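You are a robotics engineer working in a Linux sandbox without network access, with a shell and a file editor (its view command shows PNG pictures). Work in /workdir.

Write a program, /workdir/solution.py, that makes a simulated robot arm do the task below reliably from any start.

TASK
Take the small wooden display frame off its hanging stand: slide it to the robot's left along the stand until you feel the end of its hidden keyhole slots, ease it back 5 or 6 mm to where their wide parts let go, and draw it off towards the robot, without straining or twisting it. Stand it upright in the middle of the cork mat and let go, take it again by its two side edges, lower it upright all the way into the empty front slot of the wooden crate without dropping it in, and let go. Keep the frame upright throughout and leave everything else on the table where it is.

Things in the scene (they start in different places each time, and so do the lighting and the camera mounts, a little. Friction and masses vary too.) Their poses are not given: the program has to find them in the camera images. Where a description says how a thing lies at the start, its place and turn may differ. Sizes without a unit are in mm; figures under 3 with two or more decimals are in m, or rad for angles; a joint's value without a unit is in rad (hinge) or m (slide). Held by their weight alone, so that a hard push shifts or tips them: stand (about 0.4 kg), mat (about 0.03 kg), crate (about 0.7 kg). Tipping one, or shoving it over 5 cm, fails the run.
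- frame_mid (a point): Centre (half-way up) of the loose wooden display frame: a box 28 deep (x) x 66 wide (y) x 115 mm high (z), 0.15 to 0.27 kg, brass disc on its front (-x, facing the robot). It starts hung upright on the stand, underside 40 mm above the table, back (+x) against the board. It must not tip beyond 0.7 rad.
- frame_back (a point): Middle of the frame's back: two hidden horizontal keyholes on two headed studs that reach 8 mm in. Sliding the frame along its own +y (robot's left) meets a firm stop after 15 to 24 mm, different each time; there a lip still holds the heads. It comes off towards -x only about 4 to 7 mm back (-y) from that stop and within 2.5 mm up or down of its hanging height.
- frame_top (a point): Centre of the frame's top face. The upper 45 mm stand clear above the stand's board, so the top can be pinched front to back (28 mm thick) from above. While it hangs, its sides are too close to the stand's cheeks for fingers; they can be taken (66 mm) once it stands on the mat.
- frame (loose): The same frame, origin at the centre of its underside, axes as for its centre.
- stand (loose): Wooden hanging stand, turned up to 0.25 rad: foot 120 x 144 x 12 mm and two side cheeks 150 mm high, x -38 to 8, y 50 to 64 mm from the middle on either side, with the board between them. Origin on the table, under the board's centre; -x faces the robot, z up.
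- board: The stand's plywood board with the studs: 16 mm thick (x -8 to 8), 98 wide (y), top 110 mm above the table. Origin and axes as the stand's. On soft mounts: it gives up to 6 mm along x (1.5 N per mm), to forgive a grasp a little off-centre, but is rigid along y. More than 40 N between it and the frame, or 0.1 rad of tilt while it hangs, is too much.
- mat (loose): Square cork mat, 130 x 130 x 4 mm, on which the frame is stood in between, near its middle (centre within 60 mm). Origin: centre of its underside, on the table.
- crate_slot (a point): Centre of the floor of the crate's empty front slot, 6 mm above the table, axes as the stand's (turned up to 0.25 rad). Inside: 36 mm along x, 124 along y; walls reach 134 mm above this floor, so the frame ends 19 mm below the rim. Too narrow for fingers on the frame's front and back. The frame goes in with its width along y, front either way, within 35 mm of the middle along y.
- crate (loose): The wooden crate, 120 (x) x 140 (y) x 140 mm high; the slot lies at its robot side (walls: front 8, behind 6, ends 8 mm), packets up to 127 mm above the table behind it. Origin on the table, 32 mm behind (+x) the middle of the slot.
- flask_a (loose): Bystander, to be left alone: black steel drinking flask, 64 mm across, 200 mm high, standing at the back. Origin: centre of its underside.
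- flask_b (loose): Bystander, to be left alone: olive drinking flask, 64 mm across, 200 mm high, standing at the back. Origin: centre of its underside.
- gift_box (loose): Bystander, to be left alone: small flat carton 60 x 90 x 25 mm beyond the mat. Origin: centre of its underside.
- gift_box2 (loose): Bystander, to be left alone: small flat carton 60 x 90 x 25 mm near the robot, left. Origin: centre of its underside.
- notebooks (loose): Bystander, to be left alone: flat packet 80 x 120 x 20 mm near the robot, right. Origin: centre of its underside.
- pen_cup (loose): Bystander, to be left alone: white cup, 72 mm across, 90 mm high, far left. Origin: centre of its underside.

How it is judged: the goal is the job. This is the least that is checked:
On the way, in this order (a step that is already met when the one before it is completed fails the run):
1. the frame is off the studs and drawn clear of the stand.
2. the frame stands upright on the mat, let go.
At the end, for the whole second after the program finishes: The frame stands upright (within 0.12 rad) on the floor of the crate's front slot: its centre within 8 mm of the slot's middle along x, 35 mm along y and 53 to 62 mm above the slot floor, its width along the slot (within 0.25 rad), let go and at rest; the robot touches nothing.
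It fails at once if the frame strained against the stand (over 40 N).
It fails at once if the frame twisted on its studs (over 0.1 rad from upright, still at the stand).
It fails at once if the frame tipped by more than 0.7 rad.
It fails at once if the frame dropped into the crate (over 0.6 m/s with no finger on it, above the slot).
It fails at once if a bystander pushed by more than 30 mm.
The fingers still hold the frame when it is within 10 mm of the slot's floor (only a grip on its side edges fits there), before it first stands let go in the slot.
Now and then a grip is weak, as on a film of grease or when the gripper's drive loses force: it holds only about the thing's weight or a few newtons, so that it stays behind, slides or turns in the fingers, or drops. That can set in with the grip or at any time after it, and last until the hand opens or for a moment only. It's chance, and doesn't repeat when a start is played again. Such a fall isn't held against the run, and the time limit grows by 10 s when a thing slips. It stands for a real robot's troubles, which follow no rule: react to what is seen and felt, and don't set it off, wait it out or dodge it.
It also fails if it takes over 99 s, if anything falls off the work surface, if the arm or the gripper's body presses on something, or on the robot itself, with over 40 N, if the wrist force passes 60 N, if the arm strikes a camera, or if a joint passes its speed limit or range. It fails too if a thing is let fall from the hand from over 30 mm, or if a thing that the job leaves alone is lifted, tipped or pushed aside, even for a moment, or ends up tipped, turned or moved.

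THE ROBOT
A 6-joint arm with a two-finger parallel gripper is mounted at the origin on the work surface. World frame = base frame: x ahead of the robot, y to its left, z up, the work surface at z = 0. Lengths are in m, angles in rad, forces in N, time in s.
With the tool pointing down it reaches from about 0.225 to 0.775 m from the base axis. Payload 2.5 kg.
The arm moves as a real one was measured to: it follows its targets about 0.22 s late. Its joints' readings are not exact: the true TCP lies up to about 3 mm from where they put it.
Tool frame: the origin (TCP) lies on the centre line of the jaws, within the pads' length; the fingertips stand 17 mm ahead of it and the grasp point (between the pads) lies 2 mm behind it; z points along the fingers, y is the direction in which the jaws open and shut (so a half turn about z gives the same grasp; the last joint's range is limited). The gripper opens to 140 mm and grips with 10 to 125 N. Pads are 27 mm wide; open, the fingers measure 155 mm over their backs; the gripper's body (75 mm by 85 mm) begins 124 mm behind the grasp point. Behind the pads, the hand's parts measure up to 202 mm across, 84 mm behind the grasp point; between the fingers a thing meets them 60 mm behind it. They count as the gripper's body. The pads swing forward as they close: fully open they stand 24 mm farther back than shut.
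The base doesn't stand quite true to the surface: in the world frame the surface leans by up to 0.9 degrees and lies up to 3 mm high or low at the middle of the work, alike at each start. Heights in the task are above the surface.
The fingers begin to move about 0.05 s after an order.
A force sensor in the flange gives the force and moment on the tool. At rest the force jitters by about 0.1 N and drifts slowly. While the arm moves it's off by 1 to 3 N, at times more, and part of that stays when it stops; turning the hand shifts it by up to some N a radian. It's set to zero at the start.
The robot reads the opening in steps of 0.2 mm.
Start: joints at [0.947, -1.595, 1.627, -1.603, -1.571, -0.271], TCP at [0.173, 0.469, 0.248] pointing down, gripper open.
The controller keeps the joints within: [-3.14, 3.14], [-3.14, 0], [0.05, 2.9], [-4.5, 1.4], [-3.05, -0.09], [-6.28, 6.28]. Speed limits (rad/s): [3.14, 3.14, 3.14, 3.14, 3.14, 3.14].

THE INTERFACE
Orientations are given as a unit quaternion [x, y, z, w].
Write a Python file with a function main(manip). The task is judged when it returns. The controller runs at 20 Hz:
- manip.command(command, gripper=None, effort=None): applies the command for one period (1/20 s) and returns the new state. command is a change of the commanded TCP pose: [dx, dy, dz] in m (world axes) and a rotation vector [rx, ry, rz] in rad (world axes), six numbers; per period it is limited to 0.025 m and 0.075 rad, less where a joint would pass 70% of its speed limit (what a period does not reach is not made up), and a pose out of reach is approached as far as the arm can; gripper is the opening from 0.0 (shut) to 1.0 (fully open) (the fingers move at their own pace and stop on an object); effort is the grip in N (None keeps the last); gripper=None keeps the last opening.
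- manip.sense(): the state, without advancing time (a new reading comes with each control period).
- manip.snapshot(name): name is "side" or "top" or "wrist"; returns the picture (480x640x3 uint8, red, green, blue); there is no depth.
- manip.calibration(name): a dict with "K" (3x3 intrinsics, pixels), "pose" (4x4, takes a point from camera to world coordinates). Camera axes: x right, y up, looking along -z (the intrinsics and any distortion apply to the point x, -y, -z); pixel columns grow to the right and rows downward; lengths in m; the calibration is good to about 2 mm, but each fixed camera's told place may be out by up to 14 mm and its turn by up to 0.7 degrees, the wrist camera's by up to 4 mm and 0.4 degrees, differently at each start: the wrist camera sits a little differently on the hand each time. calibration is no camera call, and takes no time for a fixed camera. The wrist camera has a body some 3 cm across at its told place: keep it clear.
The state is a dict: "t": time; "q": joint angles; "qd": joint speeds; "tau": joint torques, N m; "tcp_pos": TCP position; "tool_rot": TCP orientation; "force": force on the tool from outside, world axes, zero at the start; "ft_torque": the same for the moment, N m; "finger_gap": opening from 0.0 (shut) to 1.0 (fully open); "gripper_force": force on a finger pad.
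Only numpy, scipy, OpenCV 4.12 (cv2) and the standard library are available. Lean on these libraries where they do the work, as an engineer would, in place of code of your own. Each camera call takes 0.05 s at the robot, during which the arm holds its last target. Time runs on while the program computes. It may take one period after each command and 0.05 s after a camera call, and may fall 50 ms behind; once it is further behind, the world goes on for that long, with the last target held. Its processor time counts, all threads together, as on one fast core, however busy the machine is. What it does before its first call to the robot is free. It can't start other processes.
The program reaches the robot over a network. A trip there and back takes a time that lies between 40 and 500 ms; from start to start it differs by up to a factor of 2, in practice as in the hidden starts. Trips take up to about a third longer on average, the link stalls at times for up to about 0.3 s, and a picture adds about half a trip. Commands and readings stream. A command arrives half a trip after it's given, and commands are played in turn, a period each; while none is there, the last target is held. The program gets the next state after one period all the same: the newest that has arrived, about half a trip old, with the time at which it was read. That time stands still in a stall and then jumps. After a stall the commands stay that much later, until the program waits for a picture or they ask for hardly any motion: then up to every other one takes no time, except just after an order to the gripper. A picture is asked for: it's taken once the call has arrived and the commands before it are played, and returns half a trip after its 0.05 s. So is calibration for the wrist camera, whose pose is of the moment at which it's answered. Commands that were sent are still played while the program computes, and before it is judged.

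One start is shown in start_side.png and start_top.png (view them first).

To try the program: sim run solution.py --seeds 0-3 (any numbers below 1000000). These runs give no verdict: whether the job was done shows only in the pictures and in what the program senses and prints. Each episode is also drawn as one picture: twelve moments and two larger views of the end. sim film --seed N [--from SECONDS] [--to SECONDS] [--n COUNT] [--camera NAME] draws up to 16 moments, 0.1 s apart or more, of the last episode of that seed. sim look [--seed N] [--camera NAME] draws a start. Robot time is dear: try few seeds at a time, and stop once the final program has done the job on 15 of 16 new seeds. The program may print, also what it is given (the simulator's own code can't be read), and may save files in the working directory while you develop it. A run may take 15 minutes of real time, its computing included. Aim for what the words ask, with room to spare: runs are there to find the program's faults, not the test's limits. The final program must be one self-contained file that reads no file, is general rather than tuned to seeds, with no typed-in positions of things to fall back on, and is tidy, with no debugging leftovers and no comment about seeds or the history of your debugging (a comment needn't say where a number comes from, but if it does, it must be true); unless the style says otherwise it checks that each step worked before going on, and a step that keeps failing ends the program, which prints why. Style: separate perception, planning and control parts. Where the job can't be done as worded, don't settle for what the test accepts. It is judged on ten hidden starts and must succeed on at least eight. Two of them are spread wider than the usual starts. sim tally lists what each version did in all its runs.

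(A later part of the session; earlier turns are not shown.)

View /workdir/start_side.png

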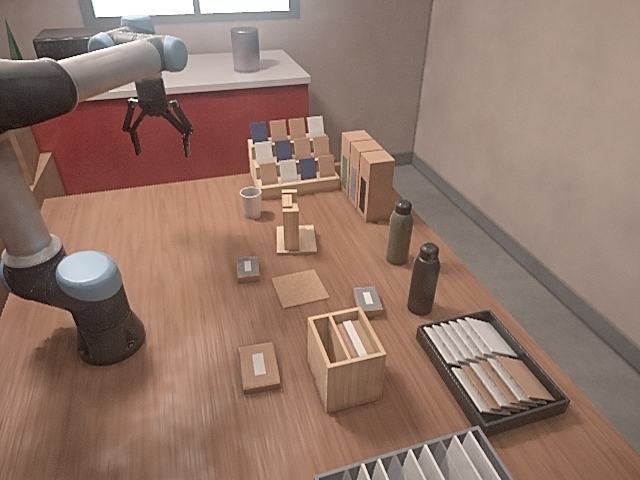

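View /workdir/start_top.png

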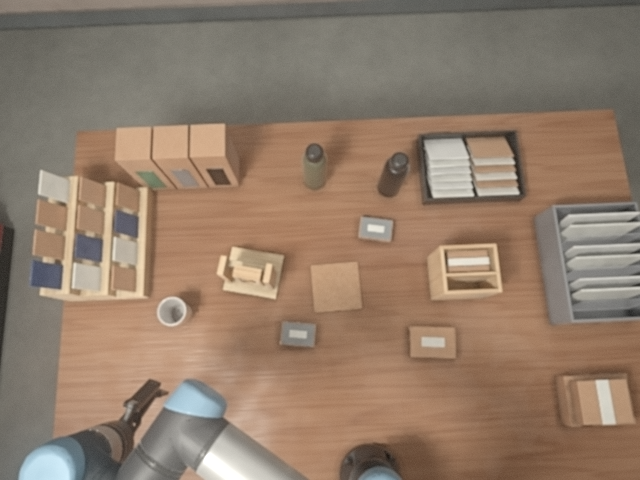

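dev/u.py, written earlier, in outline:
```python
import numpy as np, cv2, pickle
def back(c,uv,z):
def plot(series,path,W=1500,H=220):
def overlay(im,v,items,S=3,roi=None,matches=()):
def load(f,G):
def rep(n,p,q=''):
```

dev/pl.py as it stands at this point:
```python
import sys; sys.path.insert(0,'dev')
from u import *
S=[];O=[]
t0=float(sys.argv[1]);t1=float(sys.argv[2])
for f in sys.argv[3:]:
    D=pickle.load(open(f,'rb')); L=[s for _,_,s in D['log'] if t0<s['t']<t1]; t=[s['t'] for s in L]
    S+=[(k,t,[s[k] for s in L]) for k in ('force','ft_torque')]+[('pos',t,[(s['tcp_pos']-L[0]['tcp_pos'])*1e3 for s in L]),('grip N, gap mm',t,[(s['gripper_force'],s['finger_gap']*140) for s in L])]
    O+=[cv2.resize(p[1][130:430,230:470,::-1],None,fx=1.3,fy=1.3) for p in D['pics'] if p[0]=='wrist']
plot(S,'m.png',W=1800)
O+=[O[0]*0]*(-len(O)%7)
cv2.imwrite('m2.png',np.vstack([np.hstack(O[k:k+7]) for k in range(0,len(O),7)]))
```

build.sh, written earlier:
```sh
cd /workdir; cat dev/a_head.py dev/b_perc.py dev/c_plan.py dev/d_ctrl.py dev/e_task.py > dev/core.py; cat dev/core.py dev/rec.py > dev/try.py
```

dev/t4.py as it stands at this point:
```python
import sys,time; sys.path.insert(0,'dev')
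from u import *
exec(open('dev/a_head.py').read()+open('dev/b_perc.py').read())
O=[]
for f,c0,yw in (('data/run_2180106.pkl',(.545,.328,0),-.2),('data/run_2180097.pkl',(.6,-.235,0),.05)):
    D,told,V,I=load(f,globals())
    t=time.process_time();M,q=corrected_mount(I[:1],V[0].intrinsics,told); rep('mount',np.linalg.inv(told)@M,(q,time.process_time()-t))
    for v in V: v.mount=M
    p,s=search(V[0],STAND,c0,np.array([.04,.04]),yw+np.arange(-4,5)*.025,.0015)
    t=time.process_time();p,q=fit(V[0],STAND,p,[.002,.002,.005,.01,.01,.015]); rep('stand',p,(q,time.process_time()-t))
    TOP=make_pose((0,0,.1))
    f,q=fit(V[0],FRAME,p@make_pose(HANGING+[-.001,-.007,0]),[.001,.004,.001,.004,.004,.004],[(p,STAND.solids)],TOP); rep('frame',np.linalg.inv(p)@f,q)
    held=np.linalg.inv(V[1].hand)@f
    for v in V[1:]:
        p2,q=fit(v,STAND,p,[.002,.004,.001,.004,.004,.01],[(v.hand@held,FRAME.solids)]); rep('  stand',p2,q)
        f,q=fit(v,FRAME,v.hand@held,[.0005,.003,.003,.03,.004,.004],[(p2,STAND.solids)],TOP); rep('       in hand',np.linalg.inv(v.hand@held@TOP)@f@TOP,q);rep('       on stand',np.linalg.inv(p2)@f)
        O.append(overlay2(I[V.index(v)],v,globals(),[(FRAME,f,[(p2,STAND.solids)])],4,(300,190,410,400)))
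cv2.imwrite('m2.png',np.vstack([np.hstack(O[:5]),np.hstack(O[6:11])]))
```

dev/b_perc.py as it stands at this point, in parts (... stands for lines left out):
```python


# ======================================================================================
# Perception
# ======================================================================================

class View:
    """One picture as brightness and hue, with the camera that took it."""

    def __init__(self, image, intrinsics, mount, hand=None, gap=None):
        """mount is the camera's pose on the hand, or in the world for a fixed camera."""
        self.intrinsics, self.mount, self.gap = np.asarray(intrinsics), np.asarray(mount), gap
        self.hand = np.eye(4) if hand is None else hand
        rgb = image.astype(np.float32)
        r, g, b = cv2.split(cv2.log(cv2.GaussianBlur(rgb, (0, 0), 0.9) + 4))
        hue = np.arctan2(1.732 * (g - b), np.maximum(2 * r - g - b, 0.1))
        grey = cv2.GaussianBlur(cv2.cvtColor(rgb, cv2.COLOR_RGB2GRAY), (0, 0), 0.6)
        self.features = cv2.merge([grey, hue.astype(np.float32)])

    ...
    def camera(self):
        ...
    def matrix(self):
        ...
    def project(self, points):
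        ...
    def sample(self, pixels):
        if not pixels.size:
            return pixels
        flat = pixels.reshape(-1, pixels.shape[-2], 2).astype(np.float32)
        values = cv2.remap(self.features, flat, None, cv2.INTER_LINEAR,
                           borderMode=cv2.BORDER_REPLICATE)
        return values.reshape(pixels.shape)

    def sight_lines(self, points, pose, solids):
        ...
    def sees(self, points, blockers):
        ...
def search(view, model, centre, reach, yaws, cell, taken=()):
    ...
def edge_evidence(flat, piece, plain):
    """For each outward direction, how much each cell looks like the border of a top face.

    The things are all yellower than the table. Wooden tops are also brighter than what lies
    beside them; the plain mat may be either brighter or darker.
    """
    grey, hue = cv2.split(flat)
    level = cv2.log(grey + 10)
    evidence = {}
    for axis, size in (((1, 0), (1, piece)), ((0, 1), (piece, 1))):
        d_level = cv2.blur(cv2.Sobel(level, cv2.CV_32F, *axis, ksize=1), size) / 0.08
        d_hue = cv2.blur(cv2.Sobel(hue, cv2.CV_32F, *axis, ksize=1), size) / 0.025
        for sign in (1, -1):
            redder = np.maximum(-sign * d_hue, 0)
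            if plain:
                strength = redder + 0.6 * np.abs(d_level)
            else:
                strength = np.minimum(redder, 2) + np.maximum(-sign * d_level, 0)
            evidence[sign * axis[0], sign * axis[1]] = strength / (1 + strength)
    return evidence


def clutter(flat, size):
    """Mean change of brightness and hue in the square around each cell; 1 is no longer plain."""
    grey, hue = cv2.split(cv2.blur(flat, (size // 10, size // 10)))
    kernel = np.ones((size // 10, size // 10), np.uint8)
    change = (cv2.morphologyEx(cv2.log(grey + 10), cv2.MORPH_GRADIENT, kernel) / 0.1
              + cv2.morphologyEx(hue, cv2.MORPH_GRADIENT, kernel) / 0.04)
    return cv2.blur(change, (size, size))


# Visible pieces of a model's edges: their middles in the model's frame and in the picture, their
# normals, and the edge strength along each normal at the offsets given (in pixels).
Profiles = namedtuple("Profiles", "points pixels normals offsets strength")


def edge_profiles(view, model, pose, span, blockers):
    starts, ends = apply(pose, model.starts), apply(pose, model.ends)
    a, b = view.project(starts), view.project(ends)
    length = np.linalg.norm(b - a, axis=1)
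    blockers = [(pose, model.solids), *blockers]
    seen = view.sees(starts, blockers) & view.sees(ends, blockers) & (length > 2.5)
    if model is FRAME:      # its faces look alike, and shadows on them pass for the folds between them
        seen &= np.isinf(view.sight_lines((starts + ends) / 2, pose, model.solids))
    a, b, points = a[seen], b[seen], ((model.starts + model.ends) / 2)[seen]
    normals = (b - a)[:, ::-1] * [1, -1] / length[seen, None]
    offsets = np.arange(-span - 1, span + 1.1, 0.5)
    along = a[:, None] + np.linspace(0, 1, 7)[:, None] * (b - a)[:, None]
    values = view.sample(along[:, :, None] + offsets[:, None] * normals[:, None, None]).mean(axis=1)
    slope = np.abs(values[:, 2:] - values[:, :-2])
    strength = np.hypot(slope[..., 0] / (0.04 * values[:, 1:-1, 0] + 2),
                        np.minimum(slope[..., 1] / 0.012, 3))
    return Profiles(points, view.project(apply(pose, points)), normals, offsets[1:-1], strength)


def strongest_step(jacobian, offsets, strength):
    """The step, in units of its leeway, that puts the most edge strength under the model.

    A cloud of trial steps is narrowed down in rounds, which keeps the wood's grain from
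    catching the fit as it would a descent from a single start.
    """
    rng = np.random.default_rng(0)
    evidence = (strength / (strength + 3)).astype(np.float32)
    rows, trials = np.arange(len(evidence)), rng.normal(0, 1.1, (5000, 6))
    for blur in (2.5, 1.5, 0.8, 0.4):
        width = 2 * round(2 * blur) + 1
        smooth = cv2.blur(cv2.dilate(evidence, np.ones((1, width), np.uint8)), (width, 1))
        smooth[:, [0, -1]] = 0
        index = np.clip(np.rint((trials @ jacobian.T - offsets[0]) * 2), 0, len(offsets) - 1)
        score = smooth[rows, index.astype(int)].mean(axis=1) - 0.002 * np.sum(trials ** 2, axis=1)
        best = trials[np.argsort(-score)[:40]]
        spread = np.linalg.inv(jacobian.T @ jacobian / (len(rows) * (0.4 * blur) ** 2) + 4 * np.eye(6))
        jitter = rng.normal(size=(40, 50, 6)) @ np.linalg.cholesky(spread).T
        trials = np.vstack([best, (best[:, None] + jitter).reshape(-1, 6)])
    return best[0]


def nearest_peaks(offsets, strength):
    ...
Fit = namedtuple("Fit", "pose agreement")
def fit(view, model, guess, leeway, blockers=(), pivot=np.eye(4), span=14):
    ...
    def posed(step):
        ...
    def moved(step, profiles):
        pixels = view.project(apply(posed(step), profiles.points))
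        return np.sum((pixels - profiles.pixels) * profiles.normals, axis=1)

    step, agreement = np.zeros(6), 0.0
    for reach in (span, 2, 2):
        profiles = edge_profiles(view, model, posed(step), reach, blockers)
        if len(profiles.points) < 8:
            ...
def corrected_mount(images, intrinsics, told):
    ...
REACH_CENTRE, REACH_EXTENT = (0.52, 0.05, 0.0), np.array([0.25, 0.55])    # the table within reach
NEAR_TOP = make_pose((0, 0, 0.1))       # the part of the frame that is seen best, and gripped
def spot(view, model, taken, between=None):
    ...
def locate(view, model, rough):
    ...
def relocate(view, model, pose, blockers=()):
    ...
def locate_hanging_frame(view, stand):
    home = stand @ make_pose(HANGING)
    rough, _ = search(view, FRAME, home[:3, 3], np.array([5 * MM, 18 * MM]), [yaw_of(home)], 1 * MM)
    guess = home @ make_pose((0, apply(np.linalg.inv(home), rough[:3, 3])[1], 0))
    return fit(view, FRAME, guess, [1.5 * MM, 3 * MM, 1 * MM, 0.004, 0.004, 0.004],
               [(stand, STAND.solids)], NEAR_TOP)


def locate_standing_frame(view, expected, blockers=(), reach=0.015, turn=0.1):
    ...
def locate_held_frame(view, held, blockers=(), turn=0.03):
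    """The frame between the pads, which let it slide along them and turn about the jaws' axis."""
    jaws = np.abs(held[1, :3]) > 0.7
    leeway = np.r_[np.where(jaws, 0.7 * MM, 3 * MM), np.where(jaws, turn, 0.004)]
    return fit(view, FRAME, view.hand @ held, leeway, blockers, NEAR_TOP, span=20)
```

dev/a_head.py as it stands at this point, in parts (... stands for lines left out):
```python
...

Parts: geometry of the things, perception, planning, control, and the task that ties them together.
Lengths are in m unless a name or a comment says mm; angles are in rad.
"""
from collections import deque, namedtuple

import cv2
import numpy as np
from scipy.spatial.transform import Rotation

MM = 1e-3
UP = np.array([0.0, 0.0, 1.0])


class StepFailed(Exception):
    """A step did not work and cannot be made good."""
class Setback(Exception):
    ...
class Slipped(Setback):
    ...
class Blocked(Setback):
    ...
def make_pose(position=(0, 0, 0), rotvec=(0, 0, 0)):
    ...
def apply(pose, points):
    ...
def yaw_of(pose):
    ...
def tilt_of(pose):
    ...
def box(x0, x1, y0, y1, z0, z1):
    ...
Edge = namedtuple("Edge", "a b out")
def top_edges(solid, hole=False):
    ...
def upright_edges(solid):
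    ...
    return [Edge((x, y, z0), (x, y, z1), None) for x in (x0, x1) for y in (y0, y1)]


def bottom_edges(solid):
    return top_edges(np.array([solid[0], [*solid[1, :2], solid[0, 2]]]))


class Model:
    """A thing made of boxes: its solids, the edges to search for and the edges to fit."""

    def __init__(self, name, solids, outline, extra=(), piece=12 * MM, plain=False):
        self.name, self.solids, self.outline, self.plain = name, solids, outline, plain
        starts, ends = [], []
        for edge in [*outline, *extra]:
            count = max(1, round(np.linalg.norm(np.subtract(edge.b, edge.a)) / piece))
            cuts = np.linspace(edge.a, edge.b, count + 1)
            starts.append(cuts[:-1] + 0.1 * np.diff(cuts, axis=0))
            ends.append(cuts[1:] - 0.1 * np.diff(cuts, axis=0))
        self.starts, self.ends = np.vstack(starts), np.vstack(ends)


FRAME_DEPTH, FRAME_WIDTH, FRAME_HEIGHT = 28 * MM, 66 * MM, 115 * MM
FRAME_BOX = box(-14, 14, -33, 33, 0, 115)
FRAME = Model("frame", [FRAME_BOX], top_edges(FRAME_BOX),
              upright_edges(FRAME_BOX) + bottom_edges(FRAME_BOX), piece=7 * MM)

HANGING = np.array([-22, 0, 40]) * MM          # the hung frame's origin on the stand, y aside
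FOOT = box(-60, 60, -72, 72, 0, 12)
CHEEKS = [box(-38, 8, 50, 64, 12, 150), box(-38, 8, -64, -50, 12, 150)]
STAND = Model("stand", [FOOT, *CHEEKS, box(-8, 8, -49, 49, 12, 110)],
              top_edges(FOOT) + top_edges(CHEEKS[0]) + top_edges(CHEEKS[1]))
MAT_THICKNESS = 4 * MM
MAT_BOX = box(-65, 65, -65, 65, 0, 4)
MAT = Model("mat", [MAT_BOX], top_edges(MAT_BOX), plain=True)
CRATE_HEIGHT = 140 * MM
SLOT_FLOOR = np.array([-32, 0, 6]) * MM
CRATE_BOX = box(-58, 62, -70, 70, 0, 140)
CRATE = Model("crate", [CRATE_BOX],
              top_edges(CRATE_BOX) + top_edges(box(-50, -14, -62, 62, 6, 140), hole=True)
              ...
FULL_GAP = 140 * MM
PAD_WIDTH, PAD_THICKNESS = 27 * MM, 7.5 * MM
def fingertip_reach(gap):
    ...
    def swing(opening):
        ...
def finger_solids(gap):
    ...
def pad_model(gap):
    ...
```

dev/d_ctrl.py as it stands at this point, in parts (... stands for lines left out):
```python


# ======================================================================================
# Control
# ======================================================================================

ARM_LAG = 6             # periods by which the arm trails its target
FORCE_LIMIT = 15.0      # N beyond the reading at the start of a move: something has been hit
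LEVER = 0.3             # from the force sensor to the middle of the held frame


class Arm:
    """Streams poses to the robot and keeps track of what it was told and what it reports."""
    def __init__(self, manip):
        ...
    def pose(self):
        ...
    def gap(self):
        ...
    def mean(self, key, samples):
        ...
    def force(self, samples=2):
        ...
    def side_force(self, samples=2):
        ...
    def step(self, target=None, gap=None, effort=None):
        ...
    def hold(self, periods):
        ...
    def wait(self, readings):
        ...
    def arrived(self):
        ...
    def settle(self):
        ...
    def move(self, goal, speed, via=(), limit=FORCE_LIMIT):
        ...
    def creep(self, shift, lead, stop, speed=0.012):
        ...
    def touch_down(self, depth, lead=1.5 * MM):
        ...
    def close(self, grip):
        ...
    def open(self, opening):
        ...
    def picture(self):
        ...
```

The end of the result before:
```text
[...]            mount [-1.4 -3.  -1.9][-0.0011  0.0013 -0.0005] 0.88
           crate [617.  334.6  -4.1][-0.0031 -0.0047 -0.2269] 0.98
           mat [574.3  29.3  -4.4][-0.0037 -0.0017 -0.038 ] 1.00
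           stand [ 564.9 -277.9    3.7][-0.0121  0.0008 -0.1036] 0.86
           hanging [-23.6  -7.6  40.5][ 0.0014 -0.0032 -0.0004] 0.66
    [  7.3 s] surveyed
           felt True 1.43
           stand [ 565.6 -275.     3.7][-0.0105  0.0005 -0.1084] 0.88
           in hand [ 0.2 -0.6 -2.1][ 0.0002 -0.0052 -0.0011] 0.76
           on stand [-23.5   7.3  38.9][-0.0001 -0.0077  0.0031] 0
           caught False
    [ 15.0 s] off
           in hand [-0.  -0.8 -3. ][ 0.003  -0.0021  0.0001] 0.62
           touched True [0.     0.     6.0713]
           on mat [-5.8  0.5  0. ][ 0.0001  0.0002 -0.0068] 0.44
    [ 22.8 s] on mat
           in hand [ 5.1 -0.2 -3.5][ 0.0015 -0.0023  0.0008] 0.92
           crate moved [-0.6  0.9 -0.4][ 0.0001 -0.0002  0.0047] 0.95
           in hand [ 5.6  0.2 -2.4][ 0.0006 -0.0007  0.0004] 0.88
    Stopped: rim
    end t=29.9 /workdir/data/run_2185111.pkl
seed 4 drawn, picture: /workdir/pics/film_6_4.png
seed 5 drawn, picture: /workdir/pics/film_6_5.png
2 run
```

```bash
cd /workdir; cat > dev/vw.py <<'E'
import sys; sys.path.insert(0,'dev')
from u import *
O=[]
idx=eval(sys.argv[1])
for f in sys.argv[2:]:
    D=pickle.load(open(f,'rb')); W=[p for p in D['pics'] if p[0]=='wrist']; print([round(p[2]['t'],1) for p in W])
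    O.append(np.hstack([cv2.resize(W[i][1][140:380,240:470,::-1],None,fx=2.2,fy=2.2,interpolation=cv2.INTER_CUBIC) if i<len(W) else np.zeros((528,506,3),np.uint8) for i in idx]))
cv2.imwrite('m2.png',np.vstack(O))
E
python3 dev/vw.py "[5,6,7,8]" data/run_2185155.pkl data/run_2185111.pkl; python3 dev/pl.py 8 35 data/run_2185155.pkl data/run_2185111.pkl;python3 dev/vw.py "[5,6,7,8]" data/run_2185155.pkl data/run_2185111.pkl
```

View /workdir/m2.png

View /workdir/m.png

```text
[3.4, 3.6, 5.5, 7.4, 7.6, 12.3, 17.8, 21.8, 22.1, 25.0, 27.6, 33.9]
[3.0, 5.0, 5.3, 7.0, 7.3, 12.3, 17.9, 18.2, 22.5, 22.8, 25.9, 28.9]
[3.4, 3.6, 5.5, 7.4, 7.6, 12.3, 17.8, 21.8, 22.1, 25.0, 27.6, 33.9]
[3.0, 5.0, 5.3, 7.0, 7.3, 12.3, 17.9, 18.2, 22.5, 22.8, 25.9, 28.9]
```

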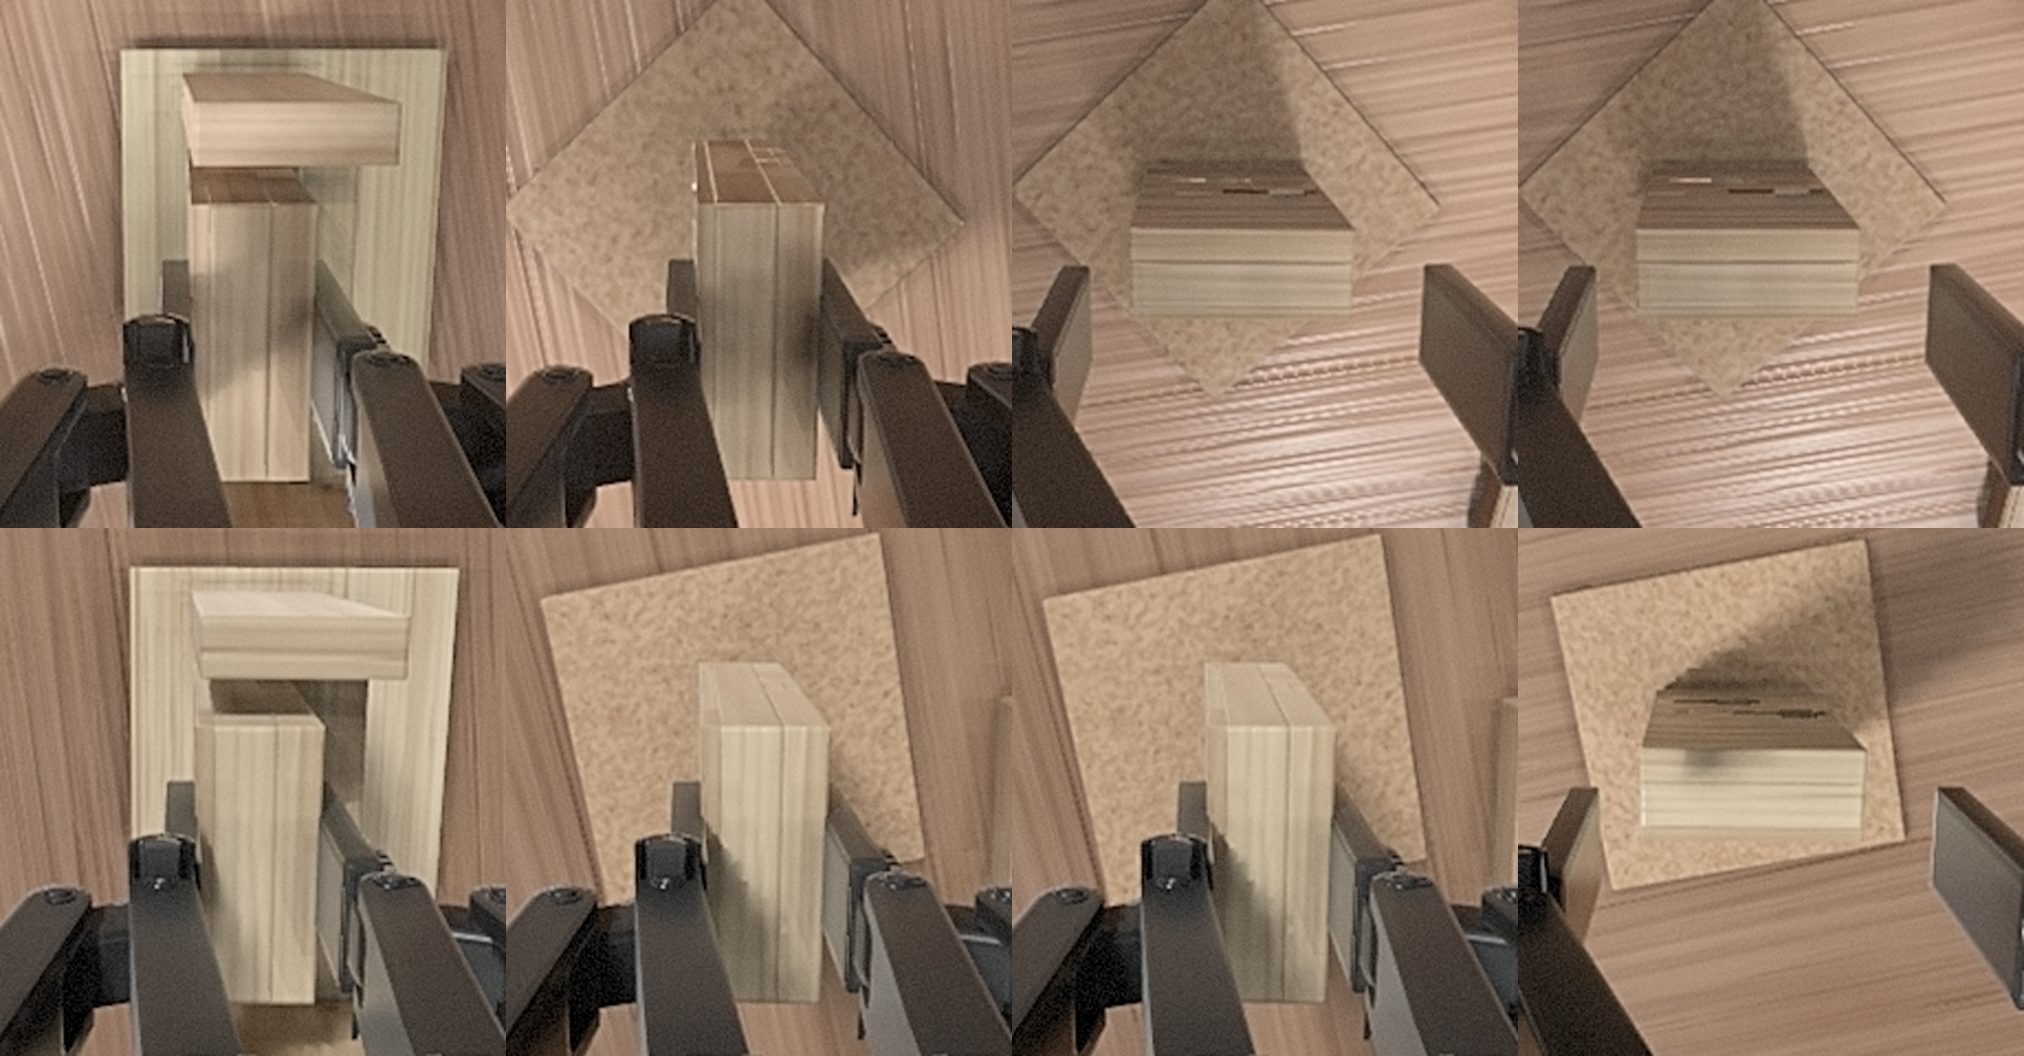

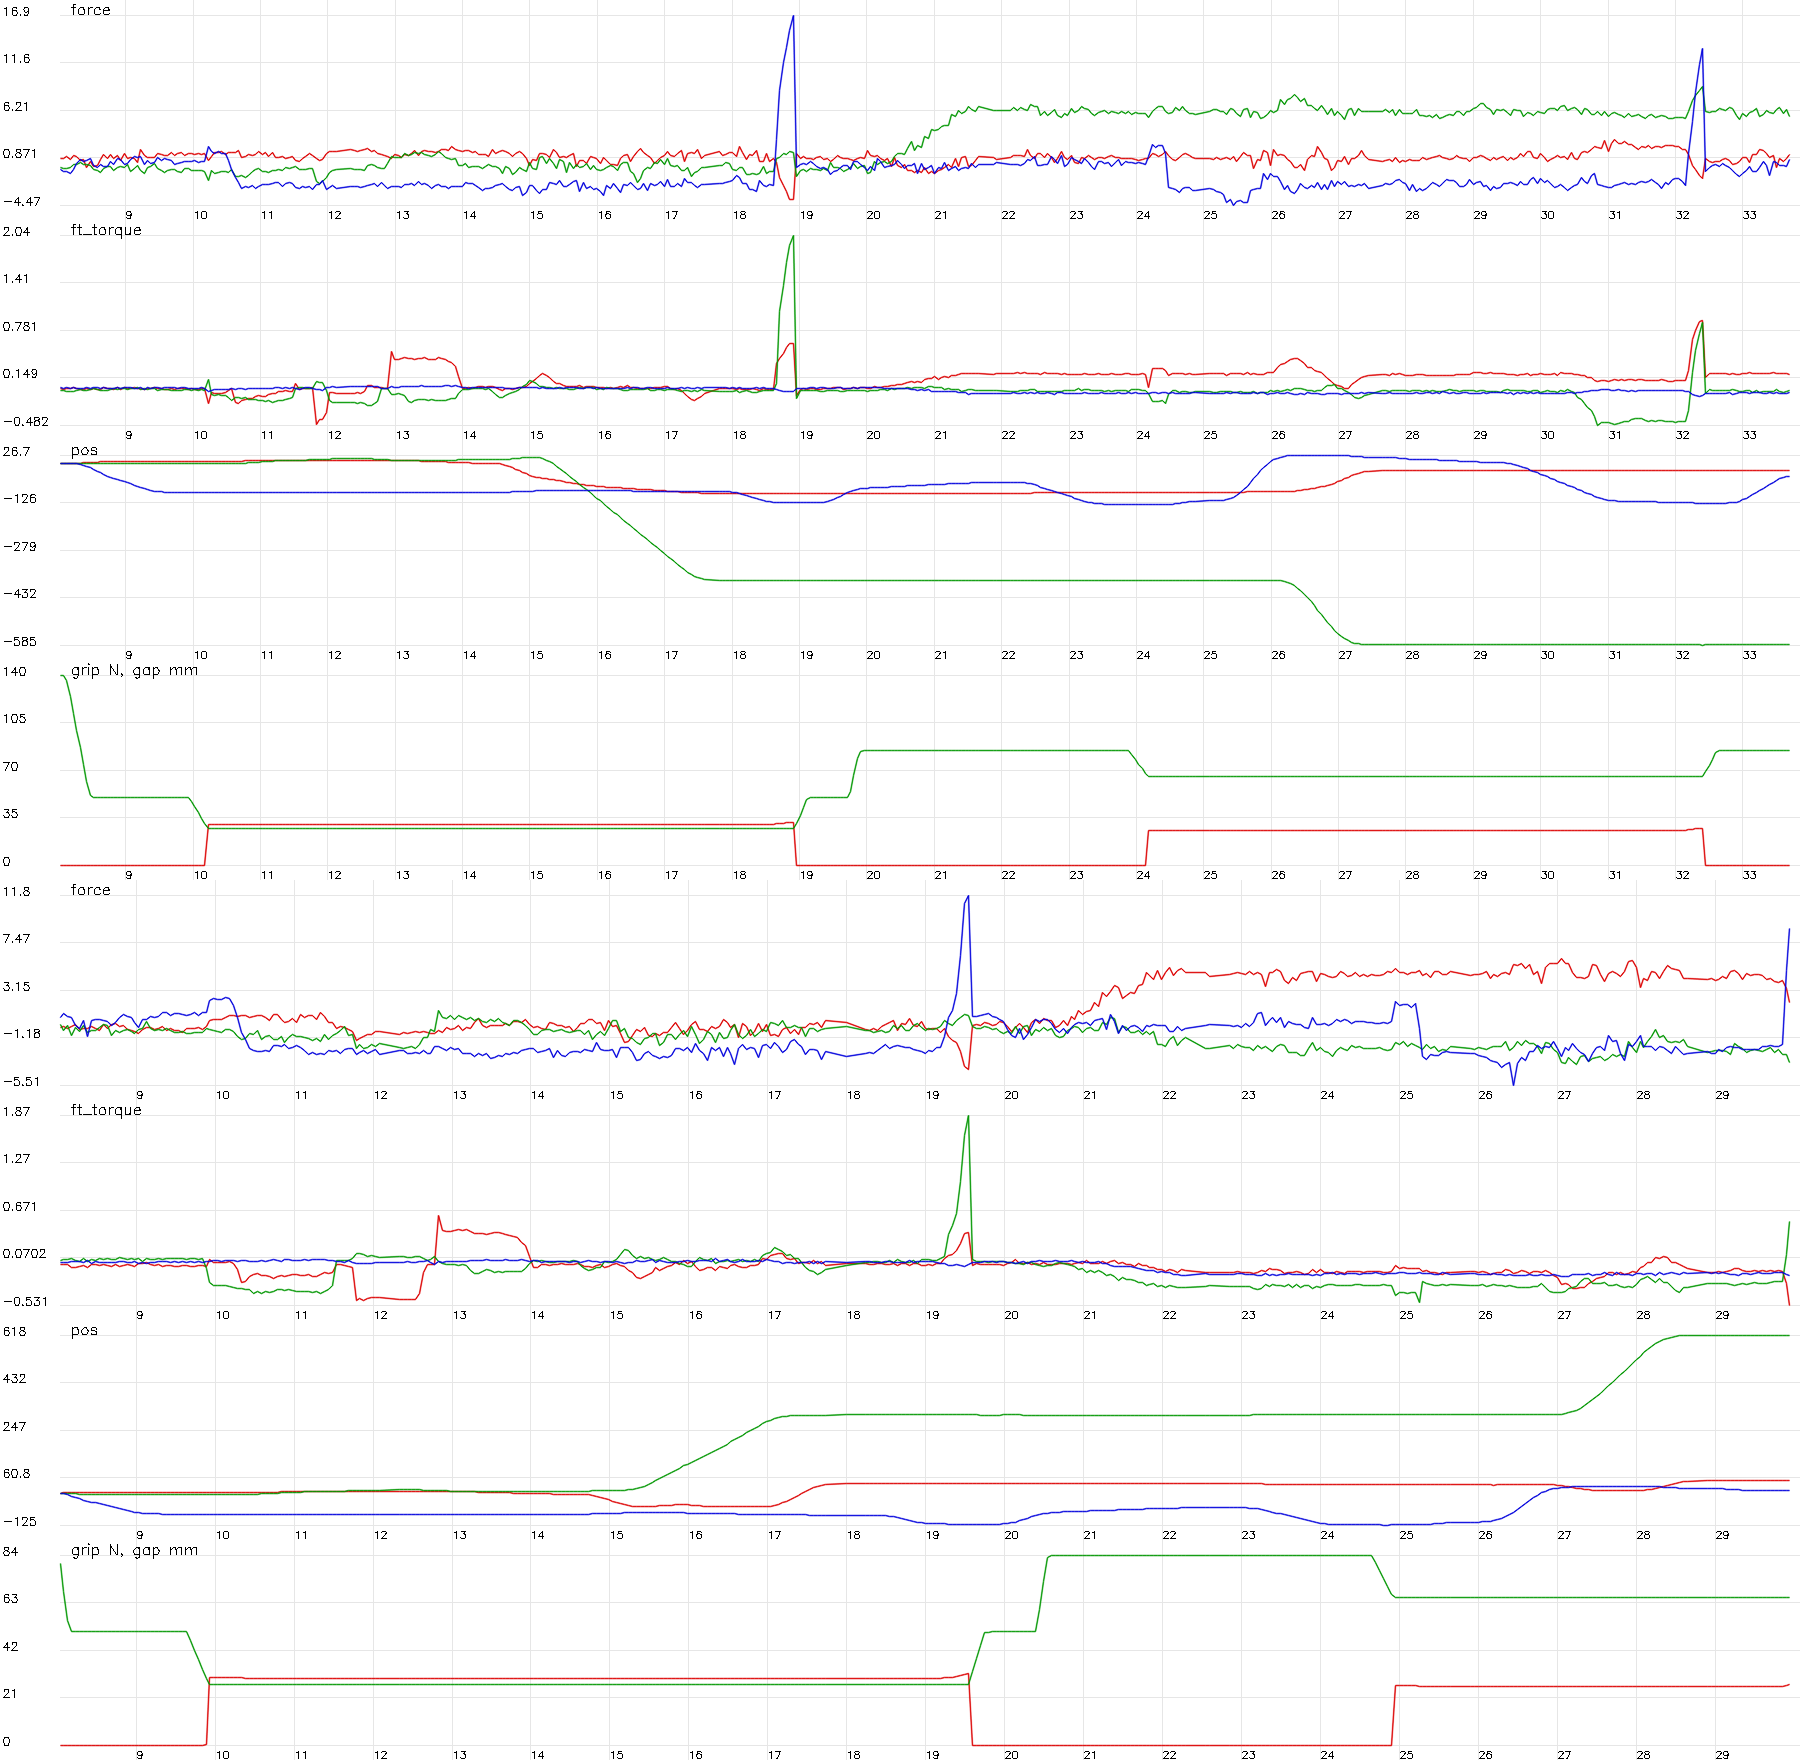

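```bash
cd /workdir; cat > dev/t5.py <<'E'
import sys; sys.path.insert(0,'dev')
from u import *
O=[]
for f,idx in (('data/run_2185155.pkl',(8,9,10,11)),('data/run_2185111.pkl',(9,10,11))):
    D=pickle.load(open(f,'rb')); W=[p for p in D['pics'] if p[0]=='wrist']
    for i in idx:
        im=W[i][1][170:350,250:440]
        r,g,b=cv2.split(cv2.log(cv2.GaussianBlur(im.astype(np.float32),(0,0),.9)+4))
        h=np.arctan2(1.732*(g-b),np.maximum(2*r-g-b,.1))
        C=lambda x:cv2.applyColorMap(np.clip(x*255,0,255).astype(np.uint8),cv2.COLORMAP_TURBO)
        O.append(cv2.resize(np.vstack([im[...,::-1],C((h-.3)/.6),C((r-g)/.35)]),None,fx=1.55,fy=1.55,interpolation=cv2.INTER_CUBIC))
cv2.imwrite('m2.png',np.hstack(O))
E
python3 dev/t5.py
```

View /workdir/m2.png

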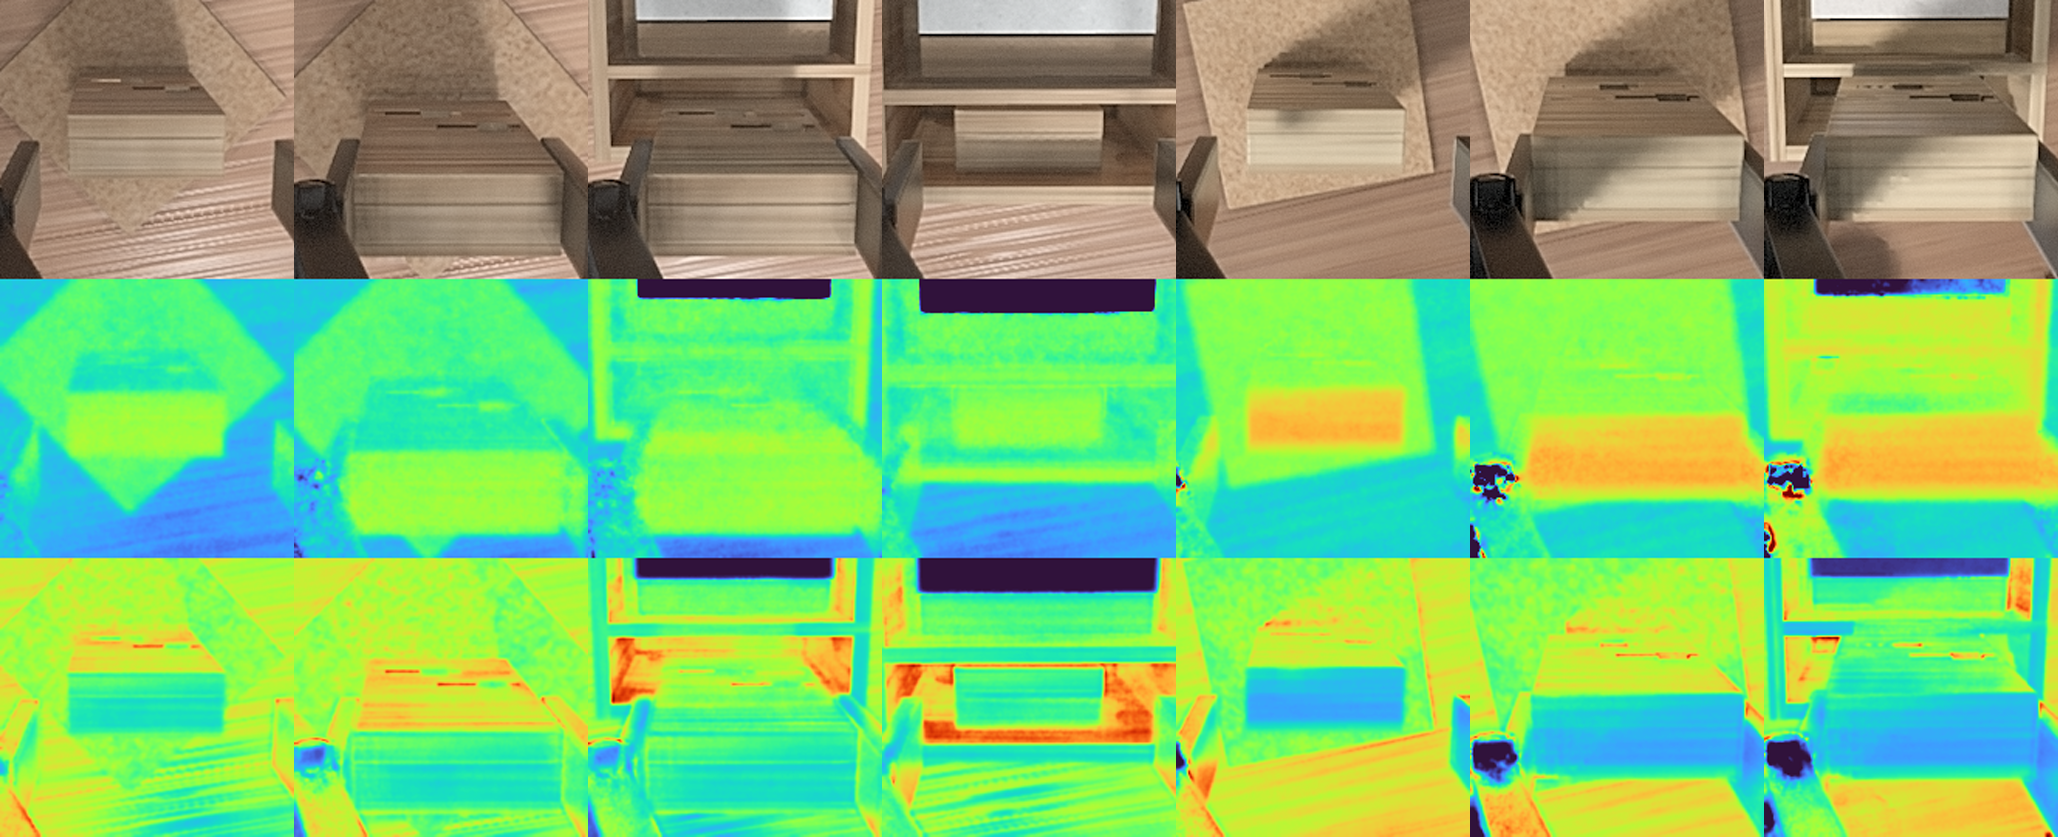

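```bash
cd /workdir; python3 - <<'E'
s=open('dev/b_perc.py').read()
s=s.replace("One picture as brightness and hue,","One picture as brightness, hue and redness,")
s=s.replace("cv2.merge([grey, hue.astype(np.float32)])","cv2.merge([grey, hue.astype(np.float32), r - g])")
s=s.replace('''        if not pixels.size:
            return pixels
''','').replace("return values.reshape(pixels.shape)","return values.reshape(*pixels.shape[:-1], 3)")
s=s.replace("grey, hue = cv2.split(","grey, hue, _ = cv2.split(")
a=s.index("def edge_profiles");b=s.index("def strongest_step")
s=s[:a]+'''def edge_profiles(view, model, pose, span, blockers):
    """The Profiles of a posed model out to span pixels, or None if too little of it is in sight."""
    starts, ends = apply(pose, model.starts), apply(pose, model.ends)
    a, b = view.project(starts), view.project(ends)
    length = np.linalg.norm(b - a, axis=1)
    blockers = [(pose, model.solids), *blockers]
    seen = view.sees(starts, blockers) & view.sees(ends, blockers) & (length > 2.5)
    if not model.folds:
        seen &= np.isinf(view.sight_lines((starts + ends) / 2, pose, model.solids))
    if seen.sum() < 8:
        return None
    a, b, points = a[seen], b[seen], ((model.starts + model.ends) / 2)[seen]
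    normals = (b - a)[:, ::-1] * [1, -1] / length[seen, None]
    offsets = np.arange(-span - 4.5, span + 4.6, 0.5)
    along = a[:, None] + np.linspace(0, 1, 7)[:, None] * (b - a)[:, None]
    values = view.sample(along[:, :, None] + offsets[:, None] * normals[:, None, None]).mean(axis=1)
    values[..., 0] = np.log(values[..., 0] + 50)
    values /= [0.04, 0.016, 0.008]
    # A border between two faces is both sharp and lasting; a line of grain is only sharp.
    sharp = values[:, 9:-7] - values[:, 7:-9]
    band = uniform_filter1d(values, 7, axis=1)
    lasting = band[:, 13:-3] - band[:, 3:-13]
    strength = np.sqrt(np.maximum(0.45 * np.sum(sharp * lasting, axis=2), 0))
    return Profiles(points, view.project(apply(pose, points)), normals, offsets[8:-8], strength)


'''+s[b:]
s=s.replace("if len(profiles.points) < 8:","if profiles is None:")
s=s.replace("return fit(view, FRAME, guess, [1.5","return fit(view, FRAME_OUTLINE, guess, [1.5")
s=s.replace("    return fit(view, FRAME, view.hand @ held,","    return fit(view, FRAME_OUTLINE if jaws[0] else FRAME, view.hand @ held,")
open('dev/b_perc.py','w').write(s)
s=open('dev/a_head.py').read()
s=s.replace("import numpy as np\n","import numpy as np\nfrom scipy.ndimage import uniform_filter1d\n")
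a=s.index("class Model");b=s.index("        starts, ends = [], []")
s=s[:a]+'''class Model:
    """A thing made of boxes, with the level edges to search for and any extra edges to fit.

    plain: its top is one even colour. folds: edges between two of its own faces count too.
    """

    def __init__(self, name, solids, outline, extra=(), piece=12 * MM, plain=False, folds=True):
        self.name, self.solids, self.outline = name, solids, outline
        self.plain, self.folds = plain, folds
'''+s[b:]
a=s.index("FRAME = Model");b=s.index("HANGING =")
s=s[:a]+'''FRAME_EDGES = top_edges(FRAME_BOX), upright_edges(FRAME_BOX) + bottom_edges(FRAME_BOX)
FRAME = Model("frame", [FRAME_BOX], *FRAME_EDGES, piece=7 * MM)
# Seen from its side, the frame's faces look alike and a shadow can pass for the fold between them.
FRAME_OUTLINE = Model("frame", [FRAME_BOX], *FRAME_EDGES, piece=7 * MM, folds=False)

'''+s[b:]
open('dev/a_head.py','w').write(s)
s=open('dev/d_ctrl.py').read()
s=s.replace("ARM_LAG = 6             # periods by which the arm trails its target","ARM_LAG = 10            # periods the arm takes to come to rest on its target")
open('dev/d_ctrl.py','w').write(s)
E
sh dev/build.sh
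cat > dev/t6.py <<'E'
import sys,time; sys.path.insert(0,'dev')
from u import *
exec(open('dev/core.py').read())
O=[]
for f in sys.argv[1:]:
    D,told,V,I=load(f,globals())
    op=[i for i,v in enumerate(V) if v.gap>.135]
    M,q=corrected_mount([I[i] for i in op],V[0].intrinsics,told); rep('mount',np.linalg.inv(told)@M,q)
    for v,im in zip(V,I):
        v.mount=M
        if v.gap>.135: continue
        grip=PINCH if v.gap<.04 else SIDES
        held=np.linalg.inv(grip_pose(np.eye(4),grip))
        if v.gap>.08:
            e=v.hand@held@make_pose((0,0,-.067 if v.hand[2,3]<.18 else -.09)); fr,q=locate_standing_frame(v,e)
        else: e=v.hand@held; fr,q=locate_held_frame(v,held)
        rep('  gap %.0f'%(v.gap*1e3),np.linalg.inv(e@NEAR_TOP)@fr@NEAR_TOP,q)
        O.append(overlay2(im,v,globals(),[(FRAME_OUTLINE if grip is PINCH else FRAME,fr,[])],2,(250,170,450,390)))
O+=[O[0]*0]*(-len(O)%5)
cv2.imwrite('m2.png',np.vstack([np.hstack(O[k:k+5]) for k in range(0,len(O),5)]))
E
python3 dev/t6.py data/run_2185155.pkl data/run_2185111.pkl; python3 dev/t4.py | grep -v 'hand\|on stand'
```

```bash
cd /workdir; python3 dev/t6.py data/run_2185155.pkl data/run_2185111.pkl >/dev/null
```

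View /workdir/m2.png

```text
mount [-0.6 -1.3  0.5] [-0.0005 -0.0002 -0.0025] 0.9444444
  gap 27 [ 0.  -1.6 -3.5] [-0.0824 -0.0008 -0.0018] 0.85714287
  gap 27 [ 0.5 -0.8 -2.9] [ 0.0048 -0.0073  0.0006] 0.6824611
  gap 84 [-0.6  1.4 -1.3] [ 0.0002  0.0001 -0.0122] 0.7321774
  gap 84 [-0.6  1.4 -1.1] [ 0.0001  0.0003 -0.0036] 0.77368295
  gap 65 [-4.  -0.1 -0.2] [-0.001   0.0008 -0.001 ] 0.9503808
  gap 65 [-3.6 -0.2  1. ] [-0.0011 -0.0009  0.0005] 0.9815543
  gap 84 [-3.2  0.2  2.8] [-0.      0.0006 -0.0038] 0.7428201
mount [-1.1 -2.6 -1.8] [-0.0012  0.0026  0.0035] 1.0
  gap 27 [ 0.5 -1.  -3.8] [-0.049  -0.0039 -0.0024] 0.8886
  gap 27 [ 0.3 -0.4 -3.9] [ 0.0044 -0.0037  0.0013] 0.98359156
  gap 27 [ 0.3 -0.6 -4.1] [ 0.0047 -0.0036  0.0012] 0.9710509
  gap 84 [ 0.1  1.7 -2. ] [ 0.0002  0.0001 -0.0059] 0.6736684
  gap 84 [ 0.1  1.7 -2.3] [0.0002 0.0006 0.0078] 0.6801805
  gap 65 [ 5.8 -0.2 -3.4] [ 0.0026 -0.0015  0.0042] 0.9335526
  gap 65 [ 6.4  0.2 -2. ] [0.0011 0.0012 0.0026] 0.8489168
mount [-1.   2.5 -0.7] [0.0016 0.0019 0.0026] (np.float32(0.9444444), 0.060248664000000174)
stand [545.3 328.5  -1.1] [-0.0067 -0.0003 -0.1974] (np.float32(0.8448276), 0.077981898)
frame [-23.6  -8.6  39.8] [-0.0007 -0.0002  0.0007] 0.8855012
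  stand [545.3 328.2  -1.4] [-0.0065 -0.0033 -0.197 ] 0.82094175
  stand [545.3 328.2  -1.5] [-0.006   0.0008 -0.197 ] 0.85110617
  stand [546.7 335.6  -1.3] [-0.0024 -0.0033 -0.2054] 0.8899748
  stand [546.7 335.3  -1.2] [-0.0034 -0.003  -0.2054] 0.8990782
  stand [546.7 335.4  -1.9] [-0.0028 -0.0007 -0.2059] 0.8792895
  stand [546.6 335.4  -1.5] [-0.0034 -0.0015 -0.2064] 0.92263603
mount [-0.6  0.2 -4. ] [ 0.0001 -0.0004 -0.0001] (np.float32(1.0), 0.0327784719999995)
stand [ 599.  -237.6    3.1] [-0.0145  0.0025  0.0493] (np.float32(0.9120553), 0.06818803499999948)
frame [-23.8 -10.5  40.3] [ 0.0005 -0.0009 -0.0025] 0.8363032
  stand [ 599.4 -237.4    2.3] [-0.0118  0.0038  0.0501] 0.8498506
  stand [ 599.3 -237.5    2.6] [-0.0118  0.0039  0.0497] 0.8574367
  stand [ 599.2 -232.6    3.1] [-0.0091  0.0039  0.0405] 0.88707656
  stand [ 599.2 -232.9    3.2] [-0.0097  0.0041  0.0407] 0.89352095
  stand [ 599.3 -232.9    2.3] [-0.0102  0.0027  0.0408] 0.8725298
  stand [ 599.2 -232.9    2.7] [-0.0121  0.0024  0.041 ] 0.8640954
```

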